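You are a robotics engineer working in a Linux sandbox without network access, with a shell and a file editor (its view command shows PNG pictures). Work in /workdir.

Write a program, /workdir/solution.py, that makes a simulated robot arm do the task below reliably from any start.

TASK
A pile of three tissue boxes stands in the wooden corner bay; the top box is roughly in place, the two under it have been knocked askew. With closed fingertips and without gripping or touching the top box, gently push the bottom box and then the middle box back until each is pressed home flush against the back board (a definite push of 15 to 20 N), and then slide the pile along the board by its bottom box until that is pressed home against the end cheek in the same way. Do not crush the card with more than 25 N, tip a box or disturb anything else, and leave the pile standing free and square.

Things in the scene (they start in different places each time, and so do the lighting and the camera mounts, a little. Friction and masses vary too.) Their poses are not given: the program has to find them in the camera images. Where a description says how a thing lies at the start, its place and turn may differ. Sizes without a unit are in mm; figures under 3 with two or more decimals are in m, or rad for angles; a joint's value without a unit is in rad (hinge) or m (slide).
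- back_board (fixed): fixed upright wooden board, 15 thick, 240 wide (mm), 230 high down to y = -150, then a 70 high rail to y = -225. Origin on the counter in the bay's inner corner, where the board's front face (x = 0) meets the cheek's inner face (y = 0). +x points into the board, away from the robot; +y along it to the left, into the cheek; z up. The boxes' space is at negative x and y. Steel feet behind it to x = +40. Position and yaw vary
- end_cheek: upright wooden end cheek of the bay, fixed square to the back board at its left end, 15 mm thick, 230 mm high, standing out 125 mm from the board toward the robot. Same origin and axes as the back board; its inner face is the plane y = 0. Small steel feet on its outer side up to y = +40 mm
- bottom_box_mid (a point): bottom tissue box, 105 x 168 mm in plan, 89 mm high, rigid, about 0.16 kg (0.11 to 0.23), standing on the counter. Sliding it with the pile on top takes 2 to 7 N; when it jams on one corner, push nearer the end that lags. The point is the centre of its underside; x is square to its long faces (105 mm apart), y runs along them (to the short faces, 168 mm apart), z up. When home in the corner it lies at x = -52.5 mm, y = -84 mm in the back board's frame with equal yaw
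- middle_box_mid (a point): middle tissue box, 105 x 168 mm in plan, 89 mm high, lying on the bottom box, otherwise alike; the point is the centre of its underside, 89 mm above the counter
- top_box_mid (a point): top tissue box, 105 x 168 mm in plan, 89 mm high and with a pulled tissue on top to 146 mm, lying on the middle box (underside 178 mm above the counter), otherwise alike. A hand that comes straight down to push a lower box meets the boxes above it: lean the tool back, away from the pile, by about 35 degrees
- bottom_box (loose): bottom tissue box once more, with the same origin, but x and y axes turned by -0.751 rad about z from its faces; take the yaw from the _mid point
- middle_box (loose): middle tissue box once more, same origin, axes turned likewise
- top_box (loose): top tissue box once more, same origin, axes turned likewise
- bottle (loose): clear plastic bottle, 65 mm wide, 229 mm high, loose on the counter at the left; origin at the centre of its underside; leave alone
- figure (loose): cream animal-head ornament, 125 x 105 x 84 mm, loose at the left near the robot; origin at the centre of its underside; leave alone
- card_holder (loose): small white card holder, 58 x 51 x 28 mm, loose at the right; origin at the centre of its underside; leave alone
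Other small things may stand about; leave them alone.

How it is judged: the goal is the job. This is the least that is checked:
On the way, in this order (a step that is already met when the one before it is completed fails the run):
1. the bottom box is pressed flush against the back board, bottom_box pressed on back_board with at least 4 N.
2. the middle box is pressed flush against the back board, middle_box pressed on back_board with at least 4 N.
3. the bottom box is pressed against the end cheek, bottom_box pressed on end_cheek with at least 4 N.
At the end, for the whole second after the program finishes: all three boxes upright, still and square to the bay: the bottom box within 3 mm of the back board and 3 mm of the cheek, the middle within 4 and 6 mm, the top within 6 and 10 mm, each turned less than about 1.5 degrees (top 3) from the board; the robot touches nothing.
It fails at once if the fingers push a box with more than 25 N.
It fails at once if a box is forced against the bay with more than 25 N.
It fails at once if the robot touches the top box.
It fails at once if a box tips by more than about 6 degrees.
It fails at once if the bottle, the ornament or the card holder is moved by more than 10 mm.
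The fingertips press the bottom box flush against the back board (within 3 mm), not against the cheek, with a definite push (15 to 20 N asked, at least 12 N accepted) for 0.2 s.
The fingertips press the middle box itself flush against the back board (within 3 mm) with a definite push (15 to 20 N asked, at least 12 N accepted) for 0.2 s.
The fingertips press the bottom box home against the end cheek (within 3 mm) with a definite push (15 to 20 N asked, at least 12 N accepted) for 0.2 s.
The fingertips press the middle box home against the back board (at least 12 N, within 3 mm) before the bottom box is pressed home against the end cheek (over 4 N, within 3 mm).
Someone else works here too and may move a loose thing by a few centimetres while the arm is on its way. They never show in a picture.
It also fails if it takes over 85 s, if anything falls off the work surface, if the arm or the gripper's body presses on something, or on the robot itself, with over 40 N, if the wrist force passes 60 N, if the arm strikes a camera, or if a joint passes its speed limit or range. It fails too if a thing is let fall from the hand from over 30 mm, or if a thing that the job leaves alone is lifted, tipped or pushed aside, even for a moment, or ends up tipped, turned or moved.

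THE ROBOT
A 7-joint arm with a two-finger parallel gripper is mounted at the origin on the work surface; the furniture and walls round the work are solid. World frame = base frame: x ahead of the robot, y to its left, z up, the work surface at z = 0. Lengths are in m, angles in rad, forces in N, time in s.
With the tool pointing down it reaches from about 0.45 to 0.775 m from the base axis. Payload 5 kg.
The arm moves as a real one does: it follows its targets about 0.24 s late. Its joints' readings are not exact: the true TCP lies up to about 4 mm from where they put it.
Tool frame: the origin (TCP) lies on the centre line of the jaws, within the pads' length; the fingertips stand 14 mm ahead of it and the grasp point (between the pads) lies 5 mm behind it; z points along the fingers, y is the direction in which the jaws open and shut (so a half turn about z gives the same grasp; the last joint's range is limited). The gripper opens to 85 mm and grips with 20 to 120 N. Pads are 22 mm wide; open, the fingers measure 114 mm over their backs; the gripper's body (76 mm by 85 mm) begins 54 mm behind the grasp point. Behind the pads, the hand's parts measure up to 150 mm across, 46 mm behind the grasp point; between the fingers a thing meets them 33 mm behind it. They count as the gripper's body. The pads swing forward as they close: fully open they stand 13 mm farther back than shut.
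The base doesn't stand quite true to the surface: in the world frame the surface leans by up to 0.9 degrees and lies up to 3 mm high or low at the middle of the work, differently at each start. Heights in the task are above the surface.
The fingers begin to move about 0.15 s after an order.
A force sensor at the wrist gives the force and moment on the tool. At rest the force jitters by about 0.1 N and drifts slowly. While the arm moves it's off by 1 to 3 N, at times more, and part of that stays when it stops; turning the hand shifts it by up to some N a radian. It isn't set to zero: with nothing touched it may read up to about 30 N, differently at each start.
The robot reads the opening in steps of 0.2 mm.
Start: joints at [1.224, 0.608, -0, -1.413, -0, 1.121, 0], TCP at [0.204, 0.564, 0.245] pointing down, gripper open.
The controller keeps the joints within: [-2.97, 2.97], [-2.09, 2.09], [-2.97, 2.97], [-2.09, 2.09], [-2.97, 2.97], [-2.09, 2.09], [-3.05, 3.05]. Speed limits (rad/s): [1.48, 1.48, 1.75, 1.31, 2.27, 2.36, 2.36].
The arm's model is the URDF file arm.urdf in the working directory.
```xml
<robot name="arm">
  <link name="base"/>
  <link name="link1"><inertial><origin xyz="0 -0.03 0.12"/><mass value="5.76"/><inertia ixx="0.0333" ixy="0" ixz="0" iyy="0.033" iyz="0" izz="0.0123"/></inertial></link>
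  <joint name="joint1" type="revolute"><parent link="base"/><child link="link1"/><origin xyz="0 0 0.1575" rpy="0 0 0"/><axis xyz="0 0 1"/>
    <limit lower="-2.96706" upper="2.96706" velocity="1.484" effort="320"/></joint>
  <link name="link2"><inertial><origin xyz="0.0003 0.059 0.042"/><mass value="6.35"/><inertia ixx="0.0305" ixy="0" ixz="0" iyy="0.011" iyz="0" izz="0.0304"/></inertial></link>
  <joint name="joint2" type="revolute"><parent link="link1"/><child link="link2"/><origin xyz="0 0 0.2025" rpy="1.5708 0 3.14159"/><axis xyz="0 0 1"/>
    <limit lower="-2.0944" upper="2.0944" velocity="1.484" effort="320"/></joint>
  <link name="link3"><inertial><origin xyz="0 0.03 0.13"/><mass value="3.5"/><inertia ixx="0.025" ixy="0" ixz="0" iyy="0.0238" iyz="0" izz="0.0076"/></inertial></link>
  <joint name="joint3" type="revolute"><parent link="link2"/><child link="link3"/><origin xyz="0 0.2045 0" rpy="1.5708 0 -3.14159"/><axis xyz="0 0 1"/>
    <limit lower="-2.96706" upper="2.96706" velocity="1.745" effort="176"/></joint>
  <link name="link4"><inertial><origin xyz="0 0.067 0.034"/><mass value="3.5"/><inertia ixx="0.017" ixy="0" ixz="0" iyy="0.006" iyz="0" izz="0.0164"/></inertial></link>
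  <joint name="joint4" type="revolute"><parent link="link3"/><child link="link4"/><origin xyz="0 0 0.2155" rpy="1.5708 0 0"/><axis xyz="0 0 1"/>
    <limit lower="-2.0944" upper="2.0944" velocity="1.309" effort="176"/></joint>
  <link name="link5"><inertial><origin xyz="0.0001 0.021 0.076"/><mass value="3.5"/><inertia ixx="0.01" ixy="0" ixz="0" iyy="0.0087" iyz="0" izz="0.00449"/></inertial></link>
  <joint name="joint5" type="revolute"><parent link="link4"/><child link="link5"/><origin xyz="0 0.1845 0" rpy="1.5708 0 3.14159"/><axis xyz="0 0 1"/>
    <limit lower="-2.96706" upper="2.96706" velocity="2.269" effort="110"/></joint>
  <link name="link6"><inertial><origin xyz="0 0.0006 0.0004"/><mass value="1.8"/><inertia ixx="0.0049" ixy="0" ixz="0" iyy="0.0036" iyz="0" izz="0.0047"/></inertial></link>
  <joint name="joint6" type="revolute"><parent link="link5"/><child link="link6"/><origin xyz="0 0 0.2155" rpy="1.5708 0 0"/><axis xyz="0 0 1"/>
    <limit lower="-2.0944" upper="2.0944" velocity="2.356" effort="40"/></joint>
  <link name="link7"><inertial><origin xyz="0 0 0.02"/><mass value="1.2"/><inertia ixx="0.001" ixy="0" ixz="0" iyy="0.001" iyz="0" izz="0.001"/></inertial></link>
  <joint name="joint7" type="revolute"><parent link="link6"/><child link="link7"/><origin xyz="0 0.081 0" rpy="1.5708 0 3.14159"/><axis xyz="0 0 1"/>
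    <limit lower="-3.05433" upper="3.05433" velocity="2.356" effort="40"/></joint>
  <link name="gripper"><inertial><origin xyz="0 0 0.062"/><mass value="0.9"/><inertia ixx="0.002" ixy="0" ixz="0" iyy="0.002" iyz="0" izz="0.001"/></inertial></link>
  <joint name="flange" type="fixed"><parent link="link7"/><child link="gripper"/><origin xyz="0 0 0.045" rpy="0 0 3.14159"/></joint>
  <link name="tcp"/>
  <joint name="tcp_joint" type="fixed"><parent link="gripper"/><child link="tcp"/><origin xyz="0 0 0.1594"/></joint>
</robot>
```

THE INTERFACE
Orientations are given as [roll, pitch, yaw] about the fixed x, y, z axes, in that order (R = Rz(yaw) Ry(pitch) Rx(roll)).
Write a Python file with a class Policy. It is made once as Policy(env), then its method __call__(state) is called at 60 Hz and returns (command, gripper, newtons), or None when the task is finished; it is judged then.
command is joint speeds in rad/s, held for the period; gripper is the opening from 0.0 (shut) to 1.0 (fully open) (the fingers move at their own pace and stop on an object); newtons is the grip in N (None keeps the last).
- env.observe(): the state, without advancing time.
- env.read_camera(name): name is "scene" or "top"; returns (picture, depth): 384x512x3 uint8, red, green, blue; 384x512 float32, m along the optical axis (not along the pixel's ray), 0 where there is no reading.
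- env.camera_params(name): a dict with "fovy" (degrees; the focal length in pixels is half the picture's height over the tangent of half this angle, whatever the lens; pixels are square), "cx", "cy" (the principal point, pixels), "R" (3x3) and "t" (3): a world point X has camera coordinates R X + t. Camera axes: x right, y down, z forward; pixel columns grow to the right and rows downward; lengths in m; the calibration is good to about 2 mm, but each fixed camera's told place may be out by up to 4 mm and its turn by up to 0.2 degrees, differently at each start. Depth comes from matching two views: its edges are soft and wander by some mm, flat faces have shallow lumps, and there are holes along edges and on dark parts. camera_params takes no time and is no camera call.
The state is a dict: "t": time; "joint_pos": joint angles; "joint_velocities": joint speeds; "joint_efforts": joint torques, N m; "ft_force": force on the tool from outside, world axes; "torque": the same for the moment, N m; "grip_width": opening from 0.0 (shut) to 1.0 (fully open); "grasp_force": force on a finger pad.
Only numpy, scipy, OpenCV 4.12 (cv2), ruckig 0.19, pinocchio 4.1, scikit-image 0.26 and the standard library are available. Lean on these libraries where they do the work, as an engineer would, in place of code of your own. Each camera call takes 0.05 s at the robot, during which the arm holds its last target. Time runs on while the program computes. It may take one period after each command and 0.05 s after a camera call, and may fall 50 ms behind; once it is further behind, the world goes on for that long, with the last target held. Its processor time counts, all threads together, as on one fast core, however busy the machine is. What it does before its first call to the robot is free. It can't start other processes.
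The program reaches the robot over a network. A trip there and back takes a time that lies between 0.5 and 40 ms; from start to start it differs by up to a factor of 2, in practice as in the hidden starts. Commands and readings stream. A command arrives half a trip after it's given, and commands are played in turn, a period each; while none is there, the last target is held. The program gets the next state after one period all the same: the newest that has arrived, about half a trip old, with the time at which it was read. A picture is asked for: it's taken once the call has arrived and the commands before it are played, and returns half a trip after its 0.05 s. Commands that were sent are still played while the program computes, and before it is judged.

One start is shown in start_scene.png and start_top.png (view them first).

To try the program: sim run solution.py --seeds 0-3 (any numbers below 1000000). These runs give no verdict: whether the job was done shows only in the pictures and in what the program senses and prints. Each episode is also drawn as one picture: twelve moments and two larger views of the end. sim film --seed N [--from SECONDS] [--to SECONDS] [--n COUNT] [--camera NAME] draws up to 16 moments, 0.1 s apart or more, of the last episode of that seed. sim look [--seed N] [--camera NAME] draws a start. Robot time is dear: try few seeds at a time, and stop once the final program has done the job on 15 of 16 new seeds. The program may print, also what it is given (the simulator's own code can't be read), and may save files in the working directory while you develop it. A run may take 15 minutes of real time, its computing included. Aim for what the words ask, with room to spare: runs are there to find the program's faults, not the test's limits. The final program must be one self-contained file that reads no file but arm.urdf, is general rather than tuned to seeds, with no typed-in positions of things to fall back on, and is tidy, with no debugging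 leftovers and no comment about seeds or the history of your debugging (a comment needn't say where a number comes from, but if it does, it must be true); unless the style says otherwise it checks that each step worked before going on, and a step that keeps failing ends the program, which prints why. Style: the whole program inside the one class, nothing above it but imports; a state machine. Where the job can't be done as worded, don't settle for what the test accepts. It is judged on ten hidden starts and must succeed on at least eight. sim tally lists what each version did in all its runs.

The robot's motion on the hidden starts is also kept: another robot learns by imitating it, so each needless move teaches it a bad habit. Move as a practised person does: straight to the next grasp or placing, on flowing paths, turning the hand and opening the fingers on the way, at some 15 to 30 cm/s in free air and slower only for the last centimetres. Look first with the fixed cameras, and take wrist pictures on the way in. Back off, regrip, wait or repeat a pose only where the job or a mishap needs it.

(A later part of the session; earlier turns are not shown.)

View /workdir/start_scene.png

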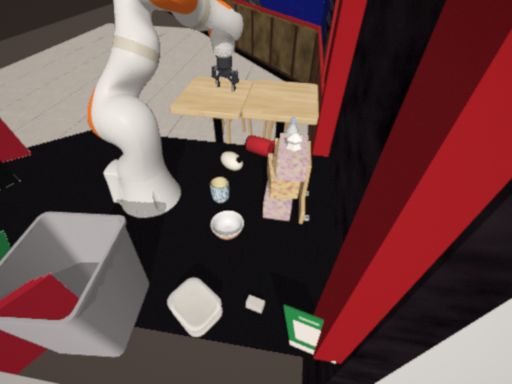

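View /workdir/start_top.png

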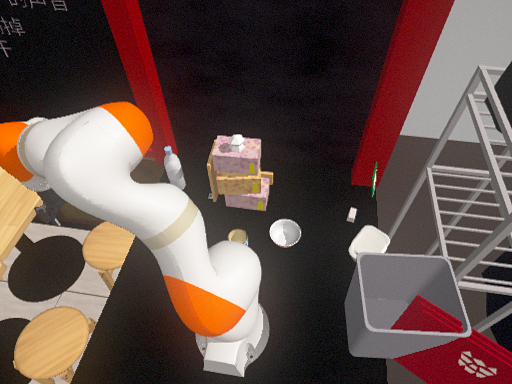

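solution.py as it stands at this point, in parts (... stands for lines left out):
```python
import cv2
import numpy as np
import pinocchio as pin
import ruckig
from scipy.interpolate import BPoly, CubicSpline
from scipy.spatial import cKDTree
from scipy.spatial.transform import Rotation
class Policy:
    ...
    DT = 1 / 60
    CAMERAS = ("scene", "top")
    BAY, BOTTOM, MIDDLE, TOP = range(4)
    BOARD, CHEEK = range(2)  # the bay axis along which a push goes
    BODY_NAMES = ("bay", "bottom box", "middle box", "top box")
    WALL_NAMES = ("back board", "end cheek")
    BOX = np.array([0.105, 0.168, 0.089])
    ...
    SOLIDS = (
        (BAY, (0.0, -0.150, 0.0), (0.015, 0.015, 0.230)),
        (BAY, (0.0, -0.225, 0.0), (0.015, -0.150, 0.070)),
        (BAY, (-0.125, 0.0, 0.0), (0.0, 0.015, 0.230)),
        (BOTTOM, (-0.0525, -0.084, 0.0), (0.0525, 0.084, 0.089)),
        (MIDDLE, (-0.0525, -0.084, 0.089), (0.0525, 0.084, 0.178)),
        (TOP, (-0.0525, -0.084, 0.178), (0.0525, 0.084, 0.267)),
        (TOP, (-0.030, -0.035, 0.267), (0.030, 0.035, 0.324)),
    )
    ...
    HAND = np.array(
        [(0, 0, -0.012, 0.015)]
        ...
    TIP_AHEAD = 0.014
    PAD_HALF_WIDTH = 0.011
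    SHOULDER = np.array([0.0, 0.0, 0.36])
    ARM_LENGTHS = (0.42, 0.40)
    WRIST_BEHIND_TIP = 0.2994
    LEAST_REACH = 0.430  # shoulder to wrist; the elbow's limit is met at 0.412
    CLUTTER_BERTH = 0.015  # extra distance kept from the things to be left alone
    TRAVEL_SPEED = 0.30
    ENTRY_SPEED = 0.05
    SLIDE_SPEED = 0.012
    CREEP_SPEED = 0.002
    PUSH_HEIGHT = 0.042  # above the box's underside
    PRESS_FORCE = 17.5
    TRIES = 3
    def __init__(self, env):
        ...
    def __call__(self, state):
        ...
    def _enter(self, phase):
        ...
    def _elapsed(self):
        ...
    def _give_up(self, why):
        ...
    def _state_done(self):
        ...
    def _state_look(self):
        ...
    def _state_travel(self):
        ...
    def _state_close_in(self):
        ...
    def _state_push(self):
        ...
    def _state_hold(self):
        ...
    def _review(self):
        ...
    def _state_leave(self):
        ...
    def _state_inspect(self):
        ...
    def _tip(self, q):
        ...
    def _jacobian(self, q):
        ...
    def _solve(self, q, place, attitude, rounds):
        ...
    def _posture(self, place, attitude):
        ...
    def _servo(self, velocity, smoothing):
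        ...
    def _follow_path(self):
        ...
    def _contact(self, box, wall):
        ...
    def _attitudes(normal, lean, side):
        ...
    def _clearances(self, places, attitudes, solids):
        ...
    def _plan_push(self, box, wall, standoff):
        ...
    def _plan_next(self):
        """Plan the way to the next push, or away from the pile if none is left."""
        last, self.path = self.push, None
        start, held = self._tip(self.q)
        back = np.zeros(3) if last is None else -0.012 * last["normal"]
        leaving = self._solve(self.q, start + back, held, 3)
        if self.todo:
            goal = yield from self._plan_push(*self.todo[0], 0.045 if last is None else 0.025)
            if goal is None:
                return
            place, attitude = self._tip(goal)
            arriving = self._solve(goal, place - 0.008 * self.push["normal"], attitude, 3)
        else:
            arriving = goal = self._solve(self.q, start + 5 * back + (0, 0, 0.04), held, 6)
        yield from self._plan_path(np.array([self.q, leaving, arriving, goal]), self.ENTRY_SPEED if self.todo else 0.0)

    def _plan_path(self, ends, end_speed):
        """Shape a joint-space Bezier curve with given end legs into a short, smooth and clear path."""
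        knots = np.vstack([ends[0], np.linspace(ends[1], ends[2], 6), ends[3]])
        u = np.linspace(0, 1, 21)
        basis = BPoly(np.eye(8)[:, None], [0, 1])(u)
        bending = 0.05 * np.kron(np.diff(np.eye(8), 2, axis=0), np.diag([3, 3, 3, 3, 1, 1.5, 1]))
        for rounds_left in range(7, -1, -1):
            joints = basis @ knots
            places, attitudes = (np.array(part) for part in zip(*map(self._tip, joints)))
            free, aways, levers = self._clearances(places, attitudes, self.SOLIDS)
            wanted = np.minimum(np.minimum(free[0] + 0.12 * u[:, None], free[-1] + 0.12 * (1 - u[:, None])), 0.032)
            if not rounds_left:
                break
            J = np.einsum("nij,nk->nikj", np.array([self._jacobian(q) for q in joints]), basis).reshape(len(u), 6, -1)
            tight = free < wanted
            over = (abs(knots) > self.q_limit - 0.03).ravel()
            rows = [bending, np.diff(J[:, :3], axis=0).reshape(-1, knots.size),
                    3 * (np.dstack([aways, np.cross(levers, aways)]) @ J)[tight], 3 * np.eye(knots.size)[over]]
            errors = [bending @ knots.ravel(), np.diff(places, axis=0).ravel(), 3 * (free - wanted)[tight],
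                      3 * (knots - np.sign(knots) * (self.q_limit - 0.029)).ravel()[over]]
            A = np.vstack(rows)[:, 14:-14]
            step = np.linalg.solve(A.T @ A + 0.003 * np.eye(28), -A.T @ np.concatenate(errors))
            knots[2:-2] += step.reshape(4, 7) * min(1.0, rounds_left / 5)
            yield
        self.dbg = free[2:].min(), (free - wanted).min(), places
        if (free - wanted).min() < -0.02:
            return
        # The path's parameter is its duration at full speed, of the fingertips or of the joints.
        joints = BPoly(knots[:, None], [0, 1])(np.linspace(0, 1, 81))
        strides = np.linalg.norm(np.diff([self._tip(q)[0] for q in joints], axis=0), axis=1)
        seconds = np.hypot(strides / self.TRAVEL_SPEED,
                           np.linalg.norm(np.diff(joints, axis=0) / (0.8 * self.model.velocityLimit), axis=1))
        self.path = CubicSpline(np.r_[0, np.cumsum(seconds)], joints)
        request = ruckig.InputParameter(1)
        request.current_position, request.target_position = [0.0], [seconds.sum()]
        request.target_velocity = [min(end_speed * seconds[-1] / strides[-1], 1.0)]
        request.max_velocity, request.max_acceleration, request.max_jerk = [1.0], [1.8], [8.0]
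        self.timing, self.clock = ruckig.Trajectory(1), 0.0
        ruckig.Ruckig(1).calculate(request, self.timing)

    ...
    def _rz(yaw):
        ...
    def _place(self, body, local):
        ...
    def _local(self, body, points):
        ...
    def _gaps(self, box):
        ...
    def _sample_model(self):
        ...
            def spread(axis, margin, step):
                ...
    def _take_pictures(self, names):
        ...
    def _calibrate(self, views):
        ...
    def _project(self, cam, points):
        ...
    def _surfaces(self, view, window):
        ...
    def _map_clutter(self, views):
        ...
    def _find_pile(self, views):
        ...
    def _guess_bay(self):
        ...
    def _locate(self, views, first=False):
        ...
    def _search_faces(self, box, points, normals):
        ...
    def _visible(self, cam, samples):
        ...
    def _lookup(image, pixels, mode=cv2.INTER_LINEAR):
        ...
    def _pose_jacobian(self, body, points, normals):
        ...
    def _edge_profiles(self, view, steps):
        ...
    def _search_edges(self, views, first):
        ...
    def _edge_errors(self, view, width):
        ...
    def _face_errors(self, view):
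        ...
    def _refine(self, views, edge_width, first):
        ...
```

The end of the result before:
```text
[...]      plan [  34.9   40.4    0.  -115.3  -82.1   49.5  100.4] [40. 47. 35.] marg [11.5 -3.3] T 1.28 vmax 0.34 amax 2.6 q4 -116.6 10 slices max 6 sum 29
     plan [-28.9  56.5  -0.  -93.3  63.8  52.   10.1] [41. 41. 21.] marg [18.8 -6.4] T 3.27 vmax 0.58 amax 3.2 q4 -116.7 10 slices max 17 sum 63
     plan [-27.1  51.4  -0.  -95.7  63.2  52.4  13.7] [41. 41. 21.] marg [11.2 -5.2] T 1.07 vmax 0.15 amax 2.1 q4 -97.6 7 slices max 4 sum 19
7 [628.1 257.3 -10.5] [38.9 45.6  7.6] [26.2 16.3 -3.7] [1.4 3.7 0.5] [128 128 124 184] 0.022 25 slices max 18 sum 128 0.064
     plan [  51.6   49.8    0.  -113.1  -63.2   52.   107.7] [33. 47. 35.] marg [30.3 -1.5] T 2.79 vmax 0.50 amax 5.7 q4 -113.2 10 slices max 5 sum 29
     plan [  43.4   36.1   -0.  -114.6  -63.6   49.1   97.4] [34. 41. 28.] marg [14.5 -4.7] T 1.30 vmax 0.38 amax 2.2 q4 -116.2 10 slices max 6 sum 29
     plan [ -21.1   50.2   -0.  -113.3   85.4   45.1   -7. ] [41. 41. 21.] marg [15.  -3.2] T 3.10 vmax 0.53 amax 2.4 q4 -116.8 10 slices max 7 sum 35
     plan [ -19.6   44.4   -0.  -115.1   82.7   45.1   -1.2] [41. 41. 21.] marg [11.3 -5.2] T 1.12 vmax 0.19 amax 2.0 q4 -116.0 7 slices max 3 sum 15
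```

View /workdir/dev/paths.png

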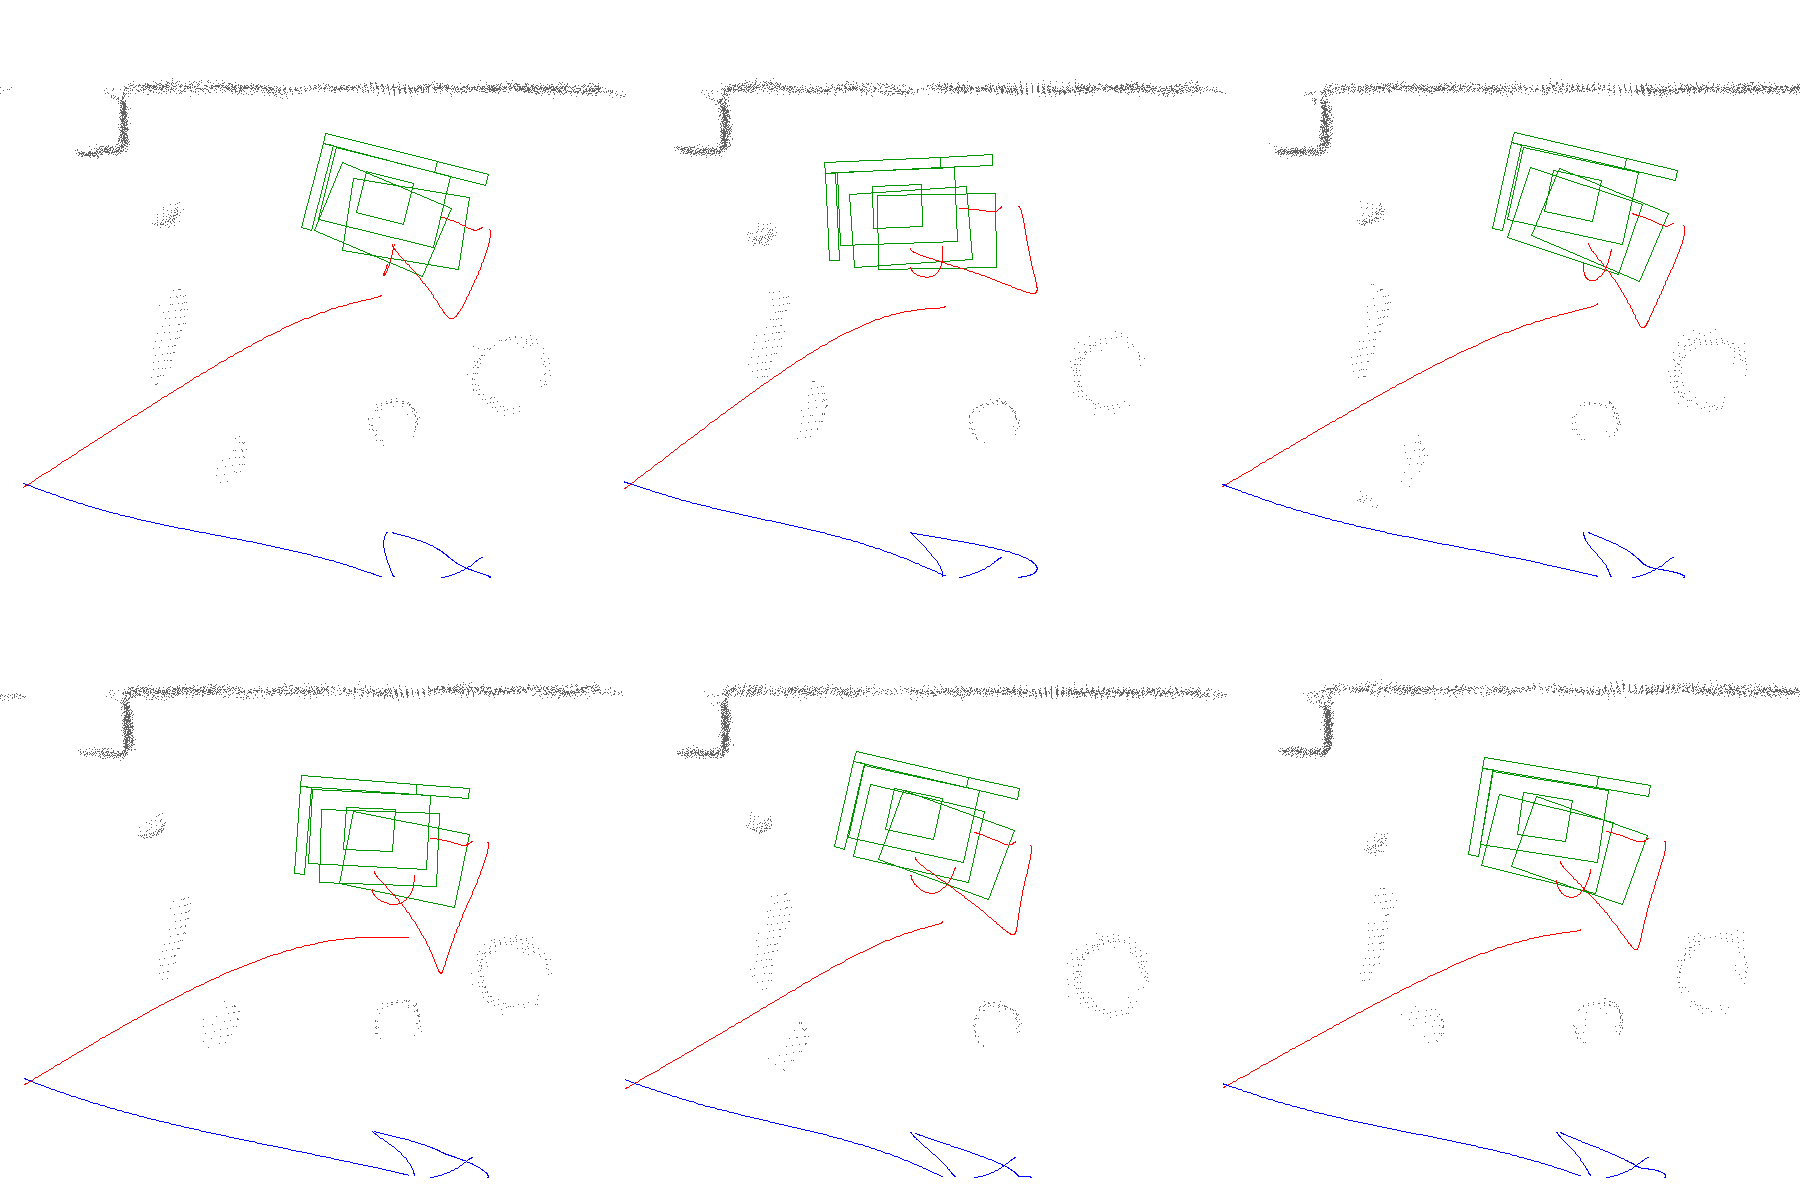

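```bash
cd /workdir; python3 - <<'E'
s=open('solution.py').read()
s=s.replace("""rows = [bending, np.diff(J[:, :3], axis=0).reshape(-1, knots.size),""","""rows = [bending, np.tensordot(wandering, J[:, :3], 1).reshape(-1, knots.size),""")
s=s.replace("np.diff(places, axis=0).ravel(), 3","(wandering @ places).ravel(), 3")
s=s.replace("        for rounds_left in","        wandering = np.vstack([np.diff(np.eye(len(u)), axis=0), 5 * np.diff(np.eye(len(u)), 2, axis=0)])\n        for rounds_left in")
s=s.replace("place - 0.008 * self.push[\"normal\"], attitude","place - 0.010 * self.push[\"normal\"] + (0, 0, 0.02 * (last is None)), attitude")
open('solution.py','w').write(s)
E
cat > dev/wrap.py <<'E'
import numpy as np, pickle, os, time
_ns={}
exec(compile(open('/workdir/solution.py').read(),'solution','exec'),_ns)
class Policy(_ns['Policy']):
    def __init__(s,env):
        s.log=[];s.looks=[];super().__init__(env)
    def _locate(s,views,first=False):
        t=s.state['t'];before=s.pose.copy()
        yield from super()._locate(views,first)
        s.looks.append(dict(t=t,phase=s.phase,views=[{k:v[k] for k in('name','picture','depth')} for v in views],pose=s.pose.copy(),before=before))
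        with np.printoptions(precision=1,suppress=True):
            print('%5.2f %-8s'%(t,s.phase),*[s._gaps(b)*[1e3,1e3,57.3] for b in(1,2,3)],s.support,s.pose[0]*[1e3,1e3,57.3] if first else '')
    def __call__(s,st):
        t0=time.process_time();ph=s.phase
        r=super().__call__(st)
        dt=time.process_time()-t0
        if hasattr(s,'level') and s.push:
            s.log.append(dict(t=st['t'],ph=ph,cmd=s._tip(s.q)[0],pos=s._tip(np.array(st['joint_pos']))[0],f=np.array(st['ft_force']),m=np.array(st['torque']),q=np.array(st['joint_pos']),qc=s.q.copy(),n=s.push['normal'],bias=getattr(s,'bias',None),cpu=dt,key=(s.push['box'],s.push['wall'])))
        if r is None:
            os.makedirs('/workdir/dev/logs',exist_ok=True)
            n=len(os.listdir('/workdir/dev/logs'))
            pickle.dump(dict(log=s.log,looks=s.looks,cams=s.cams,level=s.level,level_origin=s.level_origin,params={c:s.env.camera_params(c) for c in s.CAMERAS}),open(f'/workdir/dev/logs/{n}.pkl','wb'))
            print('log',n)
        return r
E
cat > dev/pl.py <<'E'
import sys,pickle,numpy as np,cv2
def plot(n,W=1800,H=420):
    L=pickle.load(open(f'/workdir/dev/logs/{n}.pkl','rb'))['log']
    t=np.array([l['t'] for l in L]);f=np.array([l['f'] for l in L]);N=np.array([l['n'] for l in L]);T=np.cross([0,0,1],N)
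    b=np.array([l['bias'] if l['bias'] is not None else f[0] for l in L]);F=-(f-b)
    pos=np.array([l['pos'] for l in L]);cmd=np.array([l['cmd'] for l in L])
    img=np.full((H,W,3),255,'u1');X=lambda t:(t/L[-1]['t']*(W-40)+30).astype(int);Y=lambda v:(H-(v+8)*H/36).astype(int)
    for v in range(-5,30,5): y=int(Y(np.array(v)));cv2.line(img,(0,y),(W,y),(210,)*3);cv2.putText(img,str(v),(0,y),0,.4,0)
    for k in range(int(t[-1])+1): x=int(X(np.array(k)));cv2.line(img,(x,0),(x,H),(235,)*3);cv2.putText(img,str(k),(x,H-3),0,.4,0)
    for i in range(1,len(L)):
        if L[i]['ph']!=L[i-1]['ph']: x=int(X(t[i]));cv2.line(img,(x,0),(x,H),(150,)*3);cv2.putText(img,L[i]['ph'],(x,12+i%3*10),0,.4,0)
    v=np.linalg.norm(np.diff(pos,axis=0,prepend=pos[:1]),axis=1)/np.maximum(np.diff(t,prepend=-1),1e-3)
    for y,c in (((F*N).sum(1),(0,0,255)),((F*T).sum(1),(0,160,0)),(F[:,2],(255,0,0)),(np.clip(((cmd-pos)*N).sum(1)*1e3,-8,28),(200,0,200)),(v*100,(0,160,220))): cv2.polylines(img,[np.c_[X(t),Y(y)]],False,c,1,cv2.LINE_AA)
    return img
cv2.imwrite('/workdir/dev/pl.png',np.vstack([plot(n) for n in sys.argv[1:]]))
E
cd dev; OMP_NUM_THREADS=1 python3 tp.py | grep -E "plan|FAIL" | cut -c60- | head -16; cd ..; sim run dev/wrap.py --seeds 0; python3 dev/pl.py 0; ls pics
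```

View /workdir/dev/pl.png

```text
] [41. 41. 42.] marg [21.8  0. ] T 3.25 vmax 0.36 amax 1.5 q4 -116.2 10 slices max 7 sum 37
] [34. 41. 28.] marg [13.5 -5.1] T 1.26 vmax 0.41 amax 1.6 q4 -116.3 10 slices max 7 sum 35
41. 21.] marg [17.7 -7.1] T 3.04 vmax 0.60 amax 3.8 q4 -117.2 10 slices max 11 sum 47
] [41. 41. 21.] marg [11.7 -5.3] T 1.08 vmax 0.16 amax 2.1 q4 -101.6 7 slices max 4 sum 19
] [29. 36. 42.] marg [29.4 -2.4] T 3.06 vmax 0.35 amax 1.6 q4 -116.6 10 slices max 6 sum 35
] [34. 41. 28.] marg [10.7 -4.9] T 1.25 vmax 0.38 amax 1.5 q4 -116.4 10 slices max 15 sum 56
41. 21.] marg [14.6 -5.2] T 3.01 vmax 0.54 amax 2.1 q4 -117.2 10 slices max 16 sum 72
41. 21.] marg [10.8 -5.3] T 1.07 vmax 0.15 amax 2.1 q4 -94.5 7 slices max 5 sum 22
] [33. 47. 42.] marg [27.1  0. ] T 3.26 vmax 0.33 amax 1.5 q4 -116.8 10 slices max 4 sum 28
] [34. 41. 35.] marg [15.3 -5.8] T 1.35 vmax 0.41 amax 2.9 q4 -116.4 10 slices max 5 sum 28
41. 21.] marg [ 17.2 -10.2] T 3.03 vmax 0.59 amax 2.8 q4 -115.0 10 slices max 14 sum 51
41. 21.] marg [12.1 -5.3] T 1.08 vmax 0.16 amax 2.0 q4 -100.9 7 slices max 4 sum 17
] [18. 32. 49.] marg [25.2 -3.2] T 3.17 vmax 0.31 amax 1.5 q4 -116.4 10 slices max 5 sum 27
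] [34. 41. 56.] marg [12.5 -6.6] T 1.23 vmax 0.26 amax 2.7 q4 -116.3 10 slices max 7 sum 34
41. 21.] marg [17.3 -8.5] T 3.16 vmax 0.50 amax 1.9 q4 -116.8 10 slices max 15 sum 67
41. 21.] marg [11.7 -5.3] T 1.08 vmax 0.16 amax 2.0 q4 -101.8 7 slices max 5 sum 21
seed 0: ran (46.18 s, 0.44 s of it while the program computed)
  peaks (forces smoothed over 0.04 s; joint_speed as a share of its limit): {'wrist_N': 24.29, 'joint_speed': 0.56}
  printed:
     0.00 look     [30.3 44.5  5.5] [29.6 11.6 -9.7] [1.2 6.5 0.3] [137 112 101 176] [691.4 124.1 -14.4]
     3.81 close_in [29.2 44.3  5.1] [32.9 10.1 -7.2] [1.4 6.8 0.4] [81 40 35 73] 
    14.31 hold     [ 1.7 49.2  0.8] [12.  15.5 -8.8] [1.1 8.8 0.9] [107  94  91 174] 
    16.20 close_in [ 1.2 49.4  0.2] [15.  13.9 -6.5] [1.2 8.7 0.7] [55 42 24 69] 
    25.17 hold     [ 0.5 49.   0.1] [1.7 7.9 0.3] [2.  2.9 0.9] [ 83 110  68 177] 
    28.82 close_in [ 2.5 49.1  1.1] [ 1.   5.8 -0.7] [1.5 3.3 0.7] [62 31 18 73] 
    42.66 hold     [ 0.8 -0.3  0.3] [ 0.8 -1.8 -0.6] [ 2.6 -1.5  0.2] [ 98  27  27 111] 
    44.58 inspect  [ 0.2 -1.  -0.3] [ 0.8 -2.4 -1. ] [ 2.5 -1.3  0.1] [ 97  27  24 118] 
    log 0
seed 0 drawn, picture: /workdir/pics/film_9_0.png
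1 run
film_9_0.png
```

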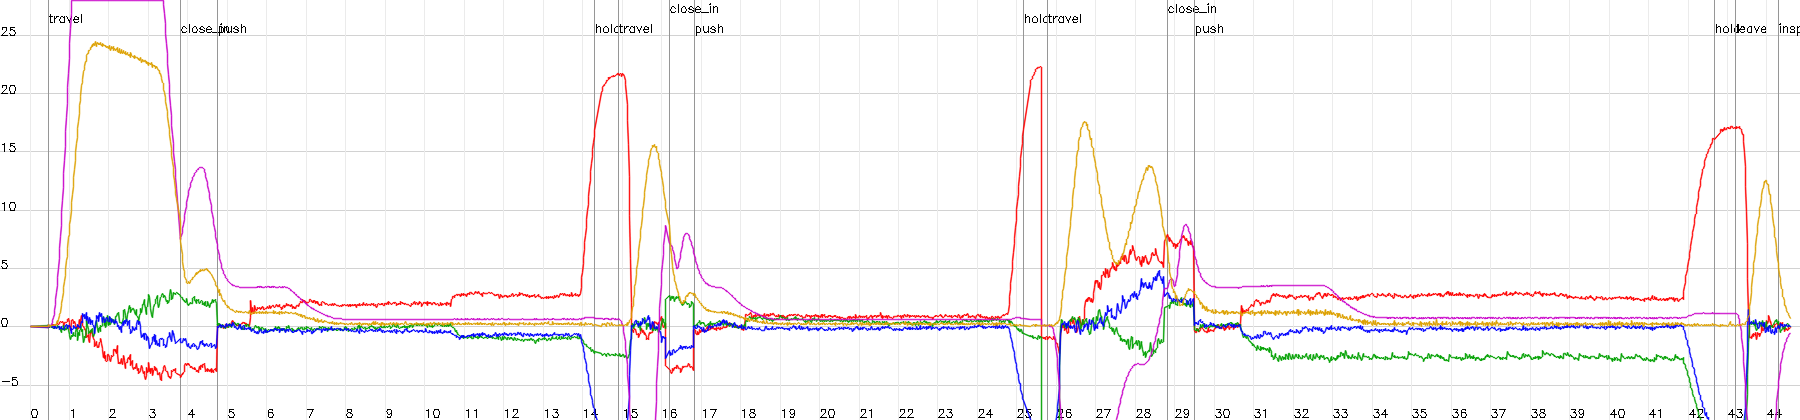

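View /workdir/pics/film_9_0.png

```bash
cd /workdir; cat > dev/det.py <<'E'
import sys,pickle,numpy as np
np.set_printoptions(precision=2,suppress=True,linewidth=200)
D=pickle.load(open(f'/workdir/dev/logs/{sys.argv[1]}.pkl','rb'));L=D['log']
def rz(y): c,s=np.cos(y),np.sin(y);return np.array([[c,-s,0],[s,c,0],[0,0,1]])
bay=D['looks'][0]['pose'][0];R=rz(bay[2])
for a,b in zip(sys.argv[2::2],sys.argv[3::2]):
  for l in [l for l in L if float(a)<l['t']<float(b)][::4]:
    print('%.2f'%l['t'],l['ph'],'cmd',(l['cmd']-[*bay[:2],0])@R*1e3,'pos',(l['pos']-[*bay[:2],0])@R*1e3,'F',-(l['f']-(l['bias'] if l['bias'] is not None else 0))@R)
  print()
print('cpu',np.sort([l['cpu'] for l in L])[::-1][:20]*1e3)
E
python3 dev/det.py 0 0.4 1.2 13.6 15.3 41.6 43.6
```

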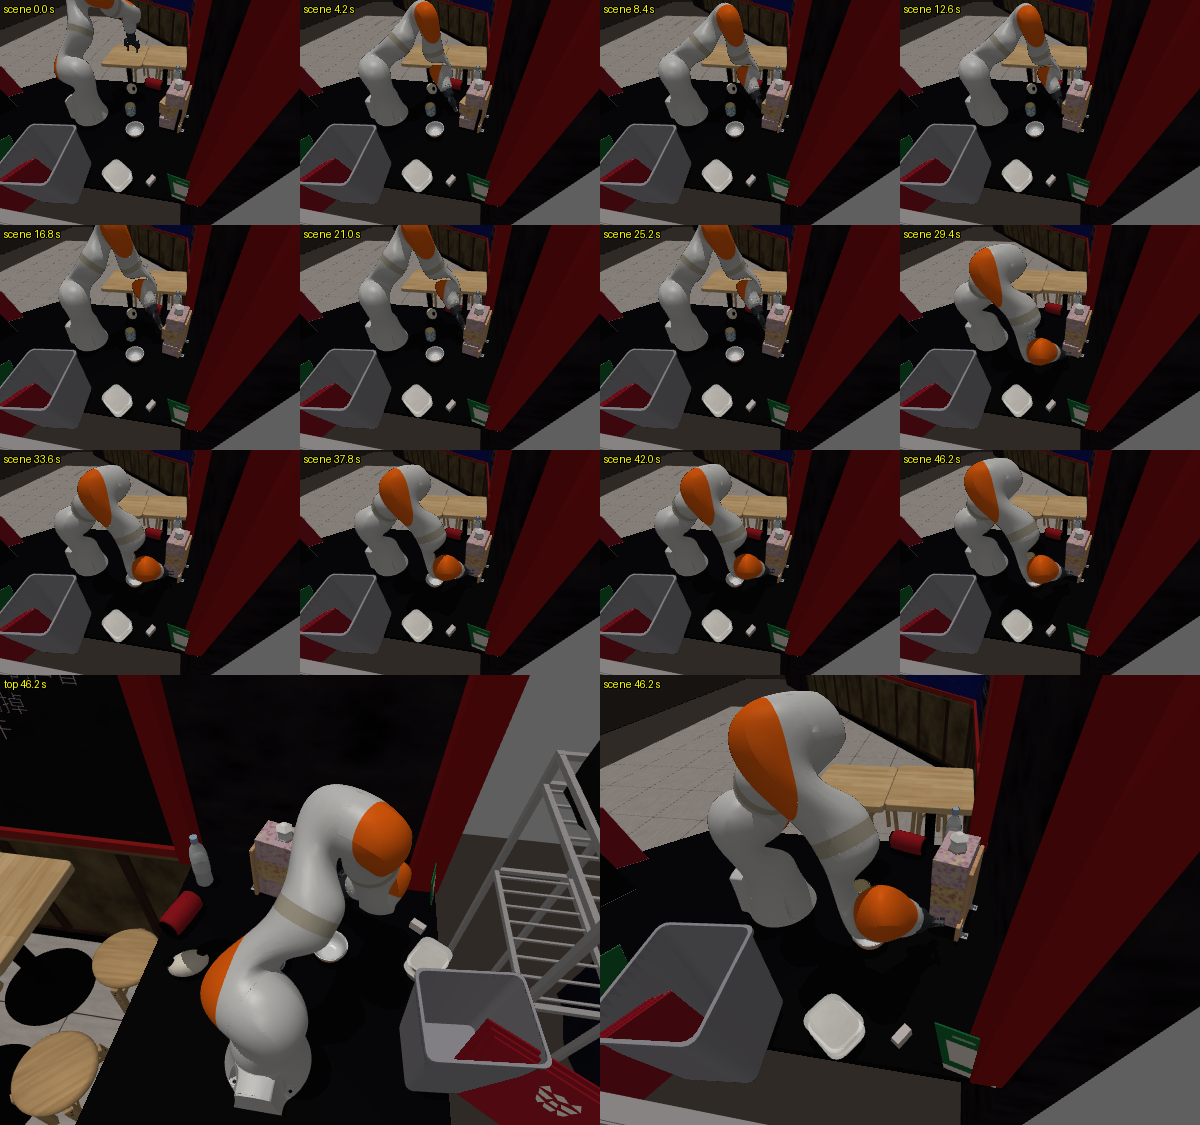

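```text
0.46 travel cmd [-582.72  307.61  222.93] pos [-582.71  307.58  222.92] F [ -3.39 -14.57  22.34]
0.53 travel cmd [-582.59  307.47  222.87] pos [-582.72  307.59  222.93] F [ -3.32 -14.63  22.48]
0.59 travel cmd [-581.93  306.81  222.57] pos [-582.73  307.59  222.92] F [ -3.18 -14.77  22.48]
0.66 travel cmd [-580.34  305.21  221.83] pos [-582.68  307.55  222.91] F [ -3.22 -14.67  22.34]
0.72 travel cmd [-577.46  302.32  220.46] pos [-582.47  307.36  222.83] F [ -3.17 -14.63  22.41]
0.79 travel cmd [-573.21  298.03  218.43] pos [-581.91  306.79  222.56] F [ -2.97 -15.1   22.36]
0.86 travel cmd [-567.63  292.37  215.73] pos [-580.73  305.6   222.  ] F [ -3.35 -14.56  22.09]
0.93 travel cmd [-560.72  285.34  212.38] pos [-578.63  303.49  220.99] F [ -3.02 -14.91  22.57]
0.99 travel cmd [-552.52  276.95  208.39] pos [-575.52  300.31  219.45] F [ -3.01 -15.31  22.48]
1.06 travel cmd [-543.09  267.28  203.82] pos [-571.21  296.02  217.35] F [ -2.78 -15.42  22.24]
1.12 travel cmd [-532.77  256.64  198.84] pos [-565.71  290.47  214.65] F [ -2.91 -15.4   22.35]
1.19 travel cmd [-521.96  245.47  193.66] pos [-558.93  283.63  211.29] F [ -3.31 -15.15  22.42]

13.61 push cmd [-112.63 -119.57   36.64] pos [-113.27 -119.5    36.59] F [ 2.67 -1.09 -0.73]
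13.68 push cmd [-112.49 -119.57   36.64] pos [-113.14 -119.5    36.58] F [ 2.72 -1.03 -0.71]
13.74 push cmd [-112.36 -119.57   36.64] pos [-113.   -119.5    36.59] F [ 2.62 -0.95 -0.74]
13.81 push cmd [-112.23 -119.57   36.64] pos [-112.88 -119.5    36.57] F [ 2.83 -0.92 -0.71]
13.88 push cmd [-112.09 -119.57   36.64] pos [-112.75 -119.48   36.58] F [ 2.75 -1.02 -0.73]
13.94 push cmd [-111.96 -119.57   36.64] pos [-112.62 -119.52   36.58] F [ 2.87 -0.99 -0.71]
14.01 push cmd [-111.83 -119.57   36.64] pos [-112.51 -119.5    36.57] F [ 5.39 -1.28 -1.76]
14.07 push cmd [-111.69 -119.57   36.64] pos [-112.45 -119.51   36.53] F [ 7.78 -1.52 -2.93]
14.14 push cmd [-111.6  -119.57   36.64] pos [-112.41 -119.51   36.51] F [10.48 -1.77 -4.12]
14.21 push cmd [-111.57 -119.57   36.64] pos [-112.36 -119.46   36.49] F [13.27 -1.91 -5.78]
14.28 push cmd [-111.55 -119.57   36.64] pos [-112.29 -119.47   36.48] F [15.77 -2.09 -6.91]
14.49 hold cmd [-111.54 -119.57   36.64] pos [-112.2  -119.5    36.45] F [20.26 -2.44 -9.08]
14.56 hold cmd [-111.54 -119.57   36.64] pos [-112.2  -119.48   36.44] F [20.76 -2.27 -9.48]
14.62 hold cmd [-111.54 -119.57   36.64] pos [-112.22 -119.45   36.42] F [21.11 -2.33 -9.45]
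14.69 hold cmd [-111.54 -119.57   36.64] pos [-112.18 -119.49   36.43] F [21.39 -2.43 -9.67]
14.76 hold cmd [-111.54 -119.57   36.64] pos [-112.2  -119.48   36.42] F [21.42 -2.41 -9.66]
14.82 hold cmd [-111.54 -119.57   36.64] pos [-112.2  -119.49   36.42] F [21.54 -2.5  -9.8 ]
14.89 hold cmd [-111.54 -119.57   36.64] pos [-112.2  -119.47   36.42] F [21.66 -2.45 -9.98]
14.96 travel cmd [-111.64 -119.56   36.64] pos [-112.17 -119.48   36.42] F [21.67 -2.53 -9.78]
15.03 travel cmd [-112.29 -119.55   36.66] pos [-112.19 -119.45   36.42] F [21.65 -2.38 -9.83]
15.09 travel cmd [-114.05 -119.51   36.9 ] pos [-112.21 -119.44   36.43] F [20.73 -2.5  -9.49]
15.16 travel cmd [-117.35 -119.4    37.75] pos [-112.34 -119.41   36.45] F [15.59 -2.54 -7.13]
15.22 travel cmd [-122.23 -119.22   39.57] pos [-112.67 -119.44   36.6 ] F [ 2.06 -1.03 -0.33]
15.29 travel cmd [-128.54 -118.96   42.58] pos [-113.77 -119.55   36.95] F [-0.34 -0.12  0.12]

41.61 push cmd [ -58.77 -172.24   35.26] pos [ -58.89 -172.98   35.12] F [ 2.74  2.36 -0.07]
41.67 push cmd [ -58.76 -172.11   35.26] pos [ -58.9  -172.88   35.11] F [2.43 2.38 0.18]
41.74 push cmd [ -58.76 -171.97   35.26] pos [ -58.88 -172.73   35.12] F [2.59 2.25 0.12]
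41.81 push cmd [ -58.75 -171.84   35.26] pos [ -58.87 -172.57   35.13] F [2.78 2.32 0.17]
41.88 push cmd [ -58.75 -171.71   35.26] pos [ -58.87 -172.47   35.13] F [2.62 2.32 0.04]
41.94 push cmd [ -58.75 -171.57   35.26] pos [ -58.87 -172.38   35.09] F [ 3.48  4.29 -0.83]
42.01 push cmd [ -58.74 -171.44   35.26] pos [ -58.86 -172.36   35.08] F [ 4.31  5.55 -1.71]
42.08 push cmd [ -58.74 -171.31   35.26] pos [ -58.84 -172.3    35.07] F [ 5.22  6.87 -2.56]
42.14 push cmd [ -58.73 -171.17   35.26] pos [ -58.83 -172.25   35.05] F [ 6.    8.44 -3.48]
42.21 push cmd [ -58.73 -171.08   35.26] pos [ -58.84 -172.21   35.04] F [ 6.65  9.73 -4.46]
42.27 push cmd [ -58.73 -171.04   35.26] pos [ -58.83 -172.18   35.02] F [ 7.55 11.53 -5.5 ]
42.34 push cmd [ -58.73 -171.     35.26] pos [ -58.81 -172.15   35.03] F [ 8.31 12.91 -6.34]
42.41 push cmd [ -58.73 -170.97   35.26] pos [ -58.8  -172.13   35.01] F [ 8.83 13.85 -7.01]
42.48 push cmd [ -58.73 -170.95   35.26] pos [ -58.79 -172.1    35.01] F [ 9.26 14.78 -7.63]
42.54 push cmd [ -58.73 -170.93   35.26] pos [ -58.78 -172.07   35.  ] F [ 9.75 15.3  -8.09]
42.61 push cmd [ -58.73 -170.92   35.26] pos [ -58.77 -172.1    35.01] F [10.11 15.9  -8.5 ]
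42.82 hold cmd [ -58.73 -170.92   35.26] pos [ -58.79 -172.06   34.98] F [10.35 16.66 -8.8 ]
42.88 hold cmd [ -58.73 -170.92   35.26] pos [ -58.77 -172.07   34.98] F [10.54 16.91 -9.07]
42.95 hold cmd [ -58.73 -170.92   35.26] pos [ -58.76 -172.07   34.99] F [10.54 16.9  -9.36]
43.02 hold cmd [ -58.73 -170.92   35.26] pos [ -58.77 -172.05   34.99] F [10.74 16.98 -9.17]
43.08 hold cmd [ -58.73 -170.92   35.26] pos [ -58.77 -172.05   34.98] F [10.65 17.12 -9.21]
43.15 hold cmd [ -58.73 -170.92   35.26] pos [ -58.76 -172.05   34.98] F [10.66 17.02 -9.27]
43.22 leave cmd [ -58.73 -170.93   35.26] pos [ -58.76 -172.04   34.99] F [10.64 17.15 -9.29]
43.28 leave cmd [ -58.72 -171.26   35.27] pos [ -58.77 -172.06   34.98] F [10.66 17.1  -9.17]
43.35 leave cmd [ -58.74 -172.49   35.38] pos [ -58.75 -172.07   34.99] F [10.64 16.93 -9.21]
43.42 leave cmd [ -58.89 -175.17   35.95] pos [ -58.77 -172.18   34.99] F [10.08 15.91 -8.33]
43.48 leave cmd [ -59.3  -179.62   37.42] pos [ -58.81 -172.31   35.05] F [ 7.31  9.88 -4.34]
43.55 leave cmd [ -60.06 -185.72   40.03] pos [ -58.9  -172.75   35.29] F [ 0.03 -0.71  0.35]

cpu [590.35 152.5   29.32  24.45  24.01  22.61  21.79  19.68  18.88  18.6   18.17  17.68  17.36  16.68  16.56  15.    14.84  14.79  14.47  14.46]
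```

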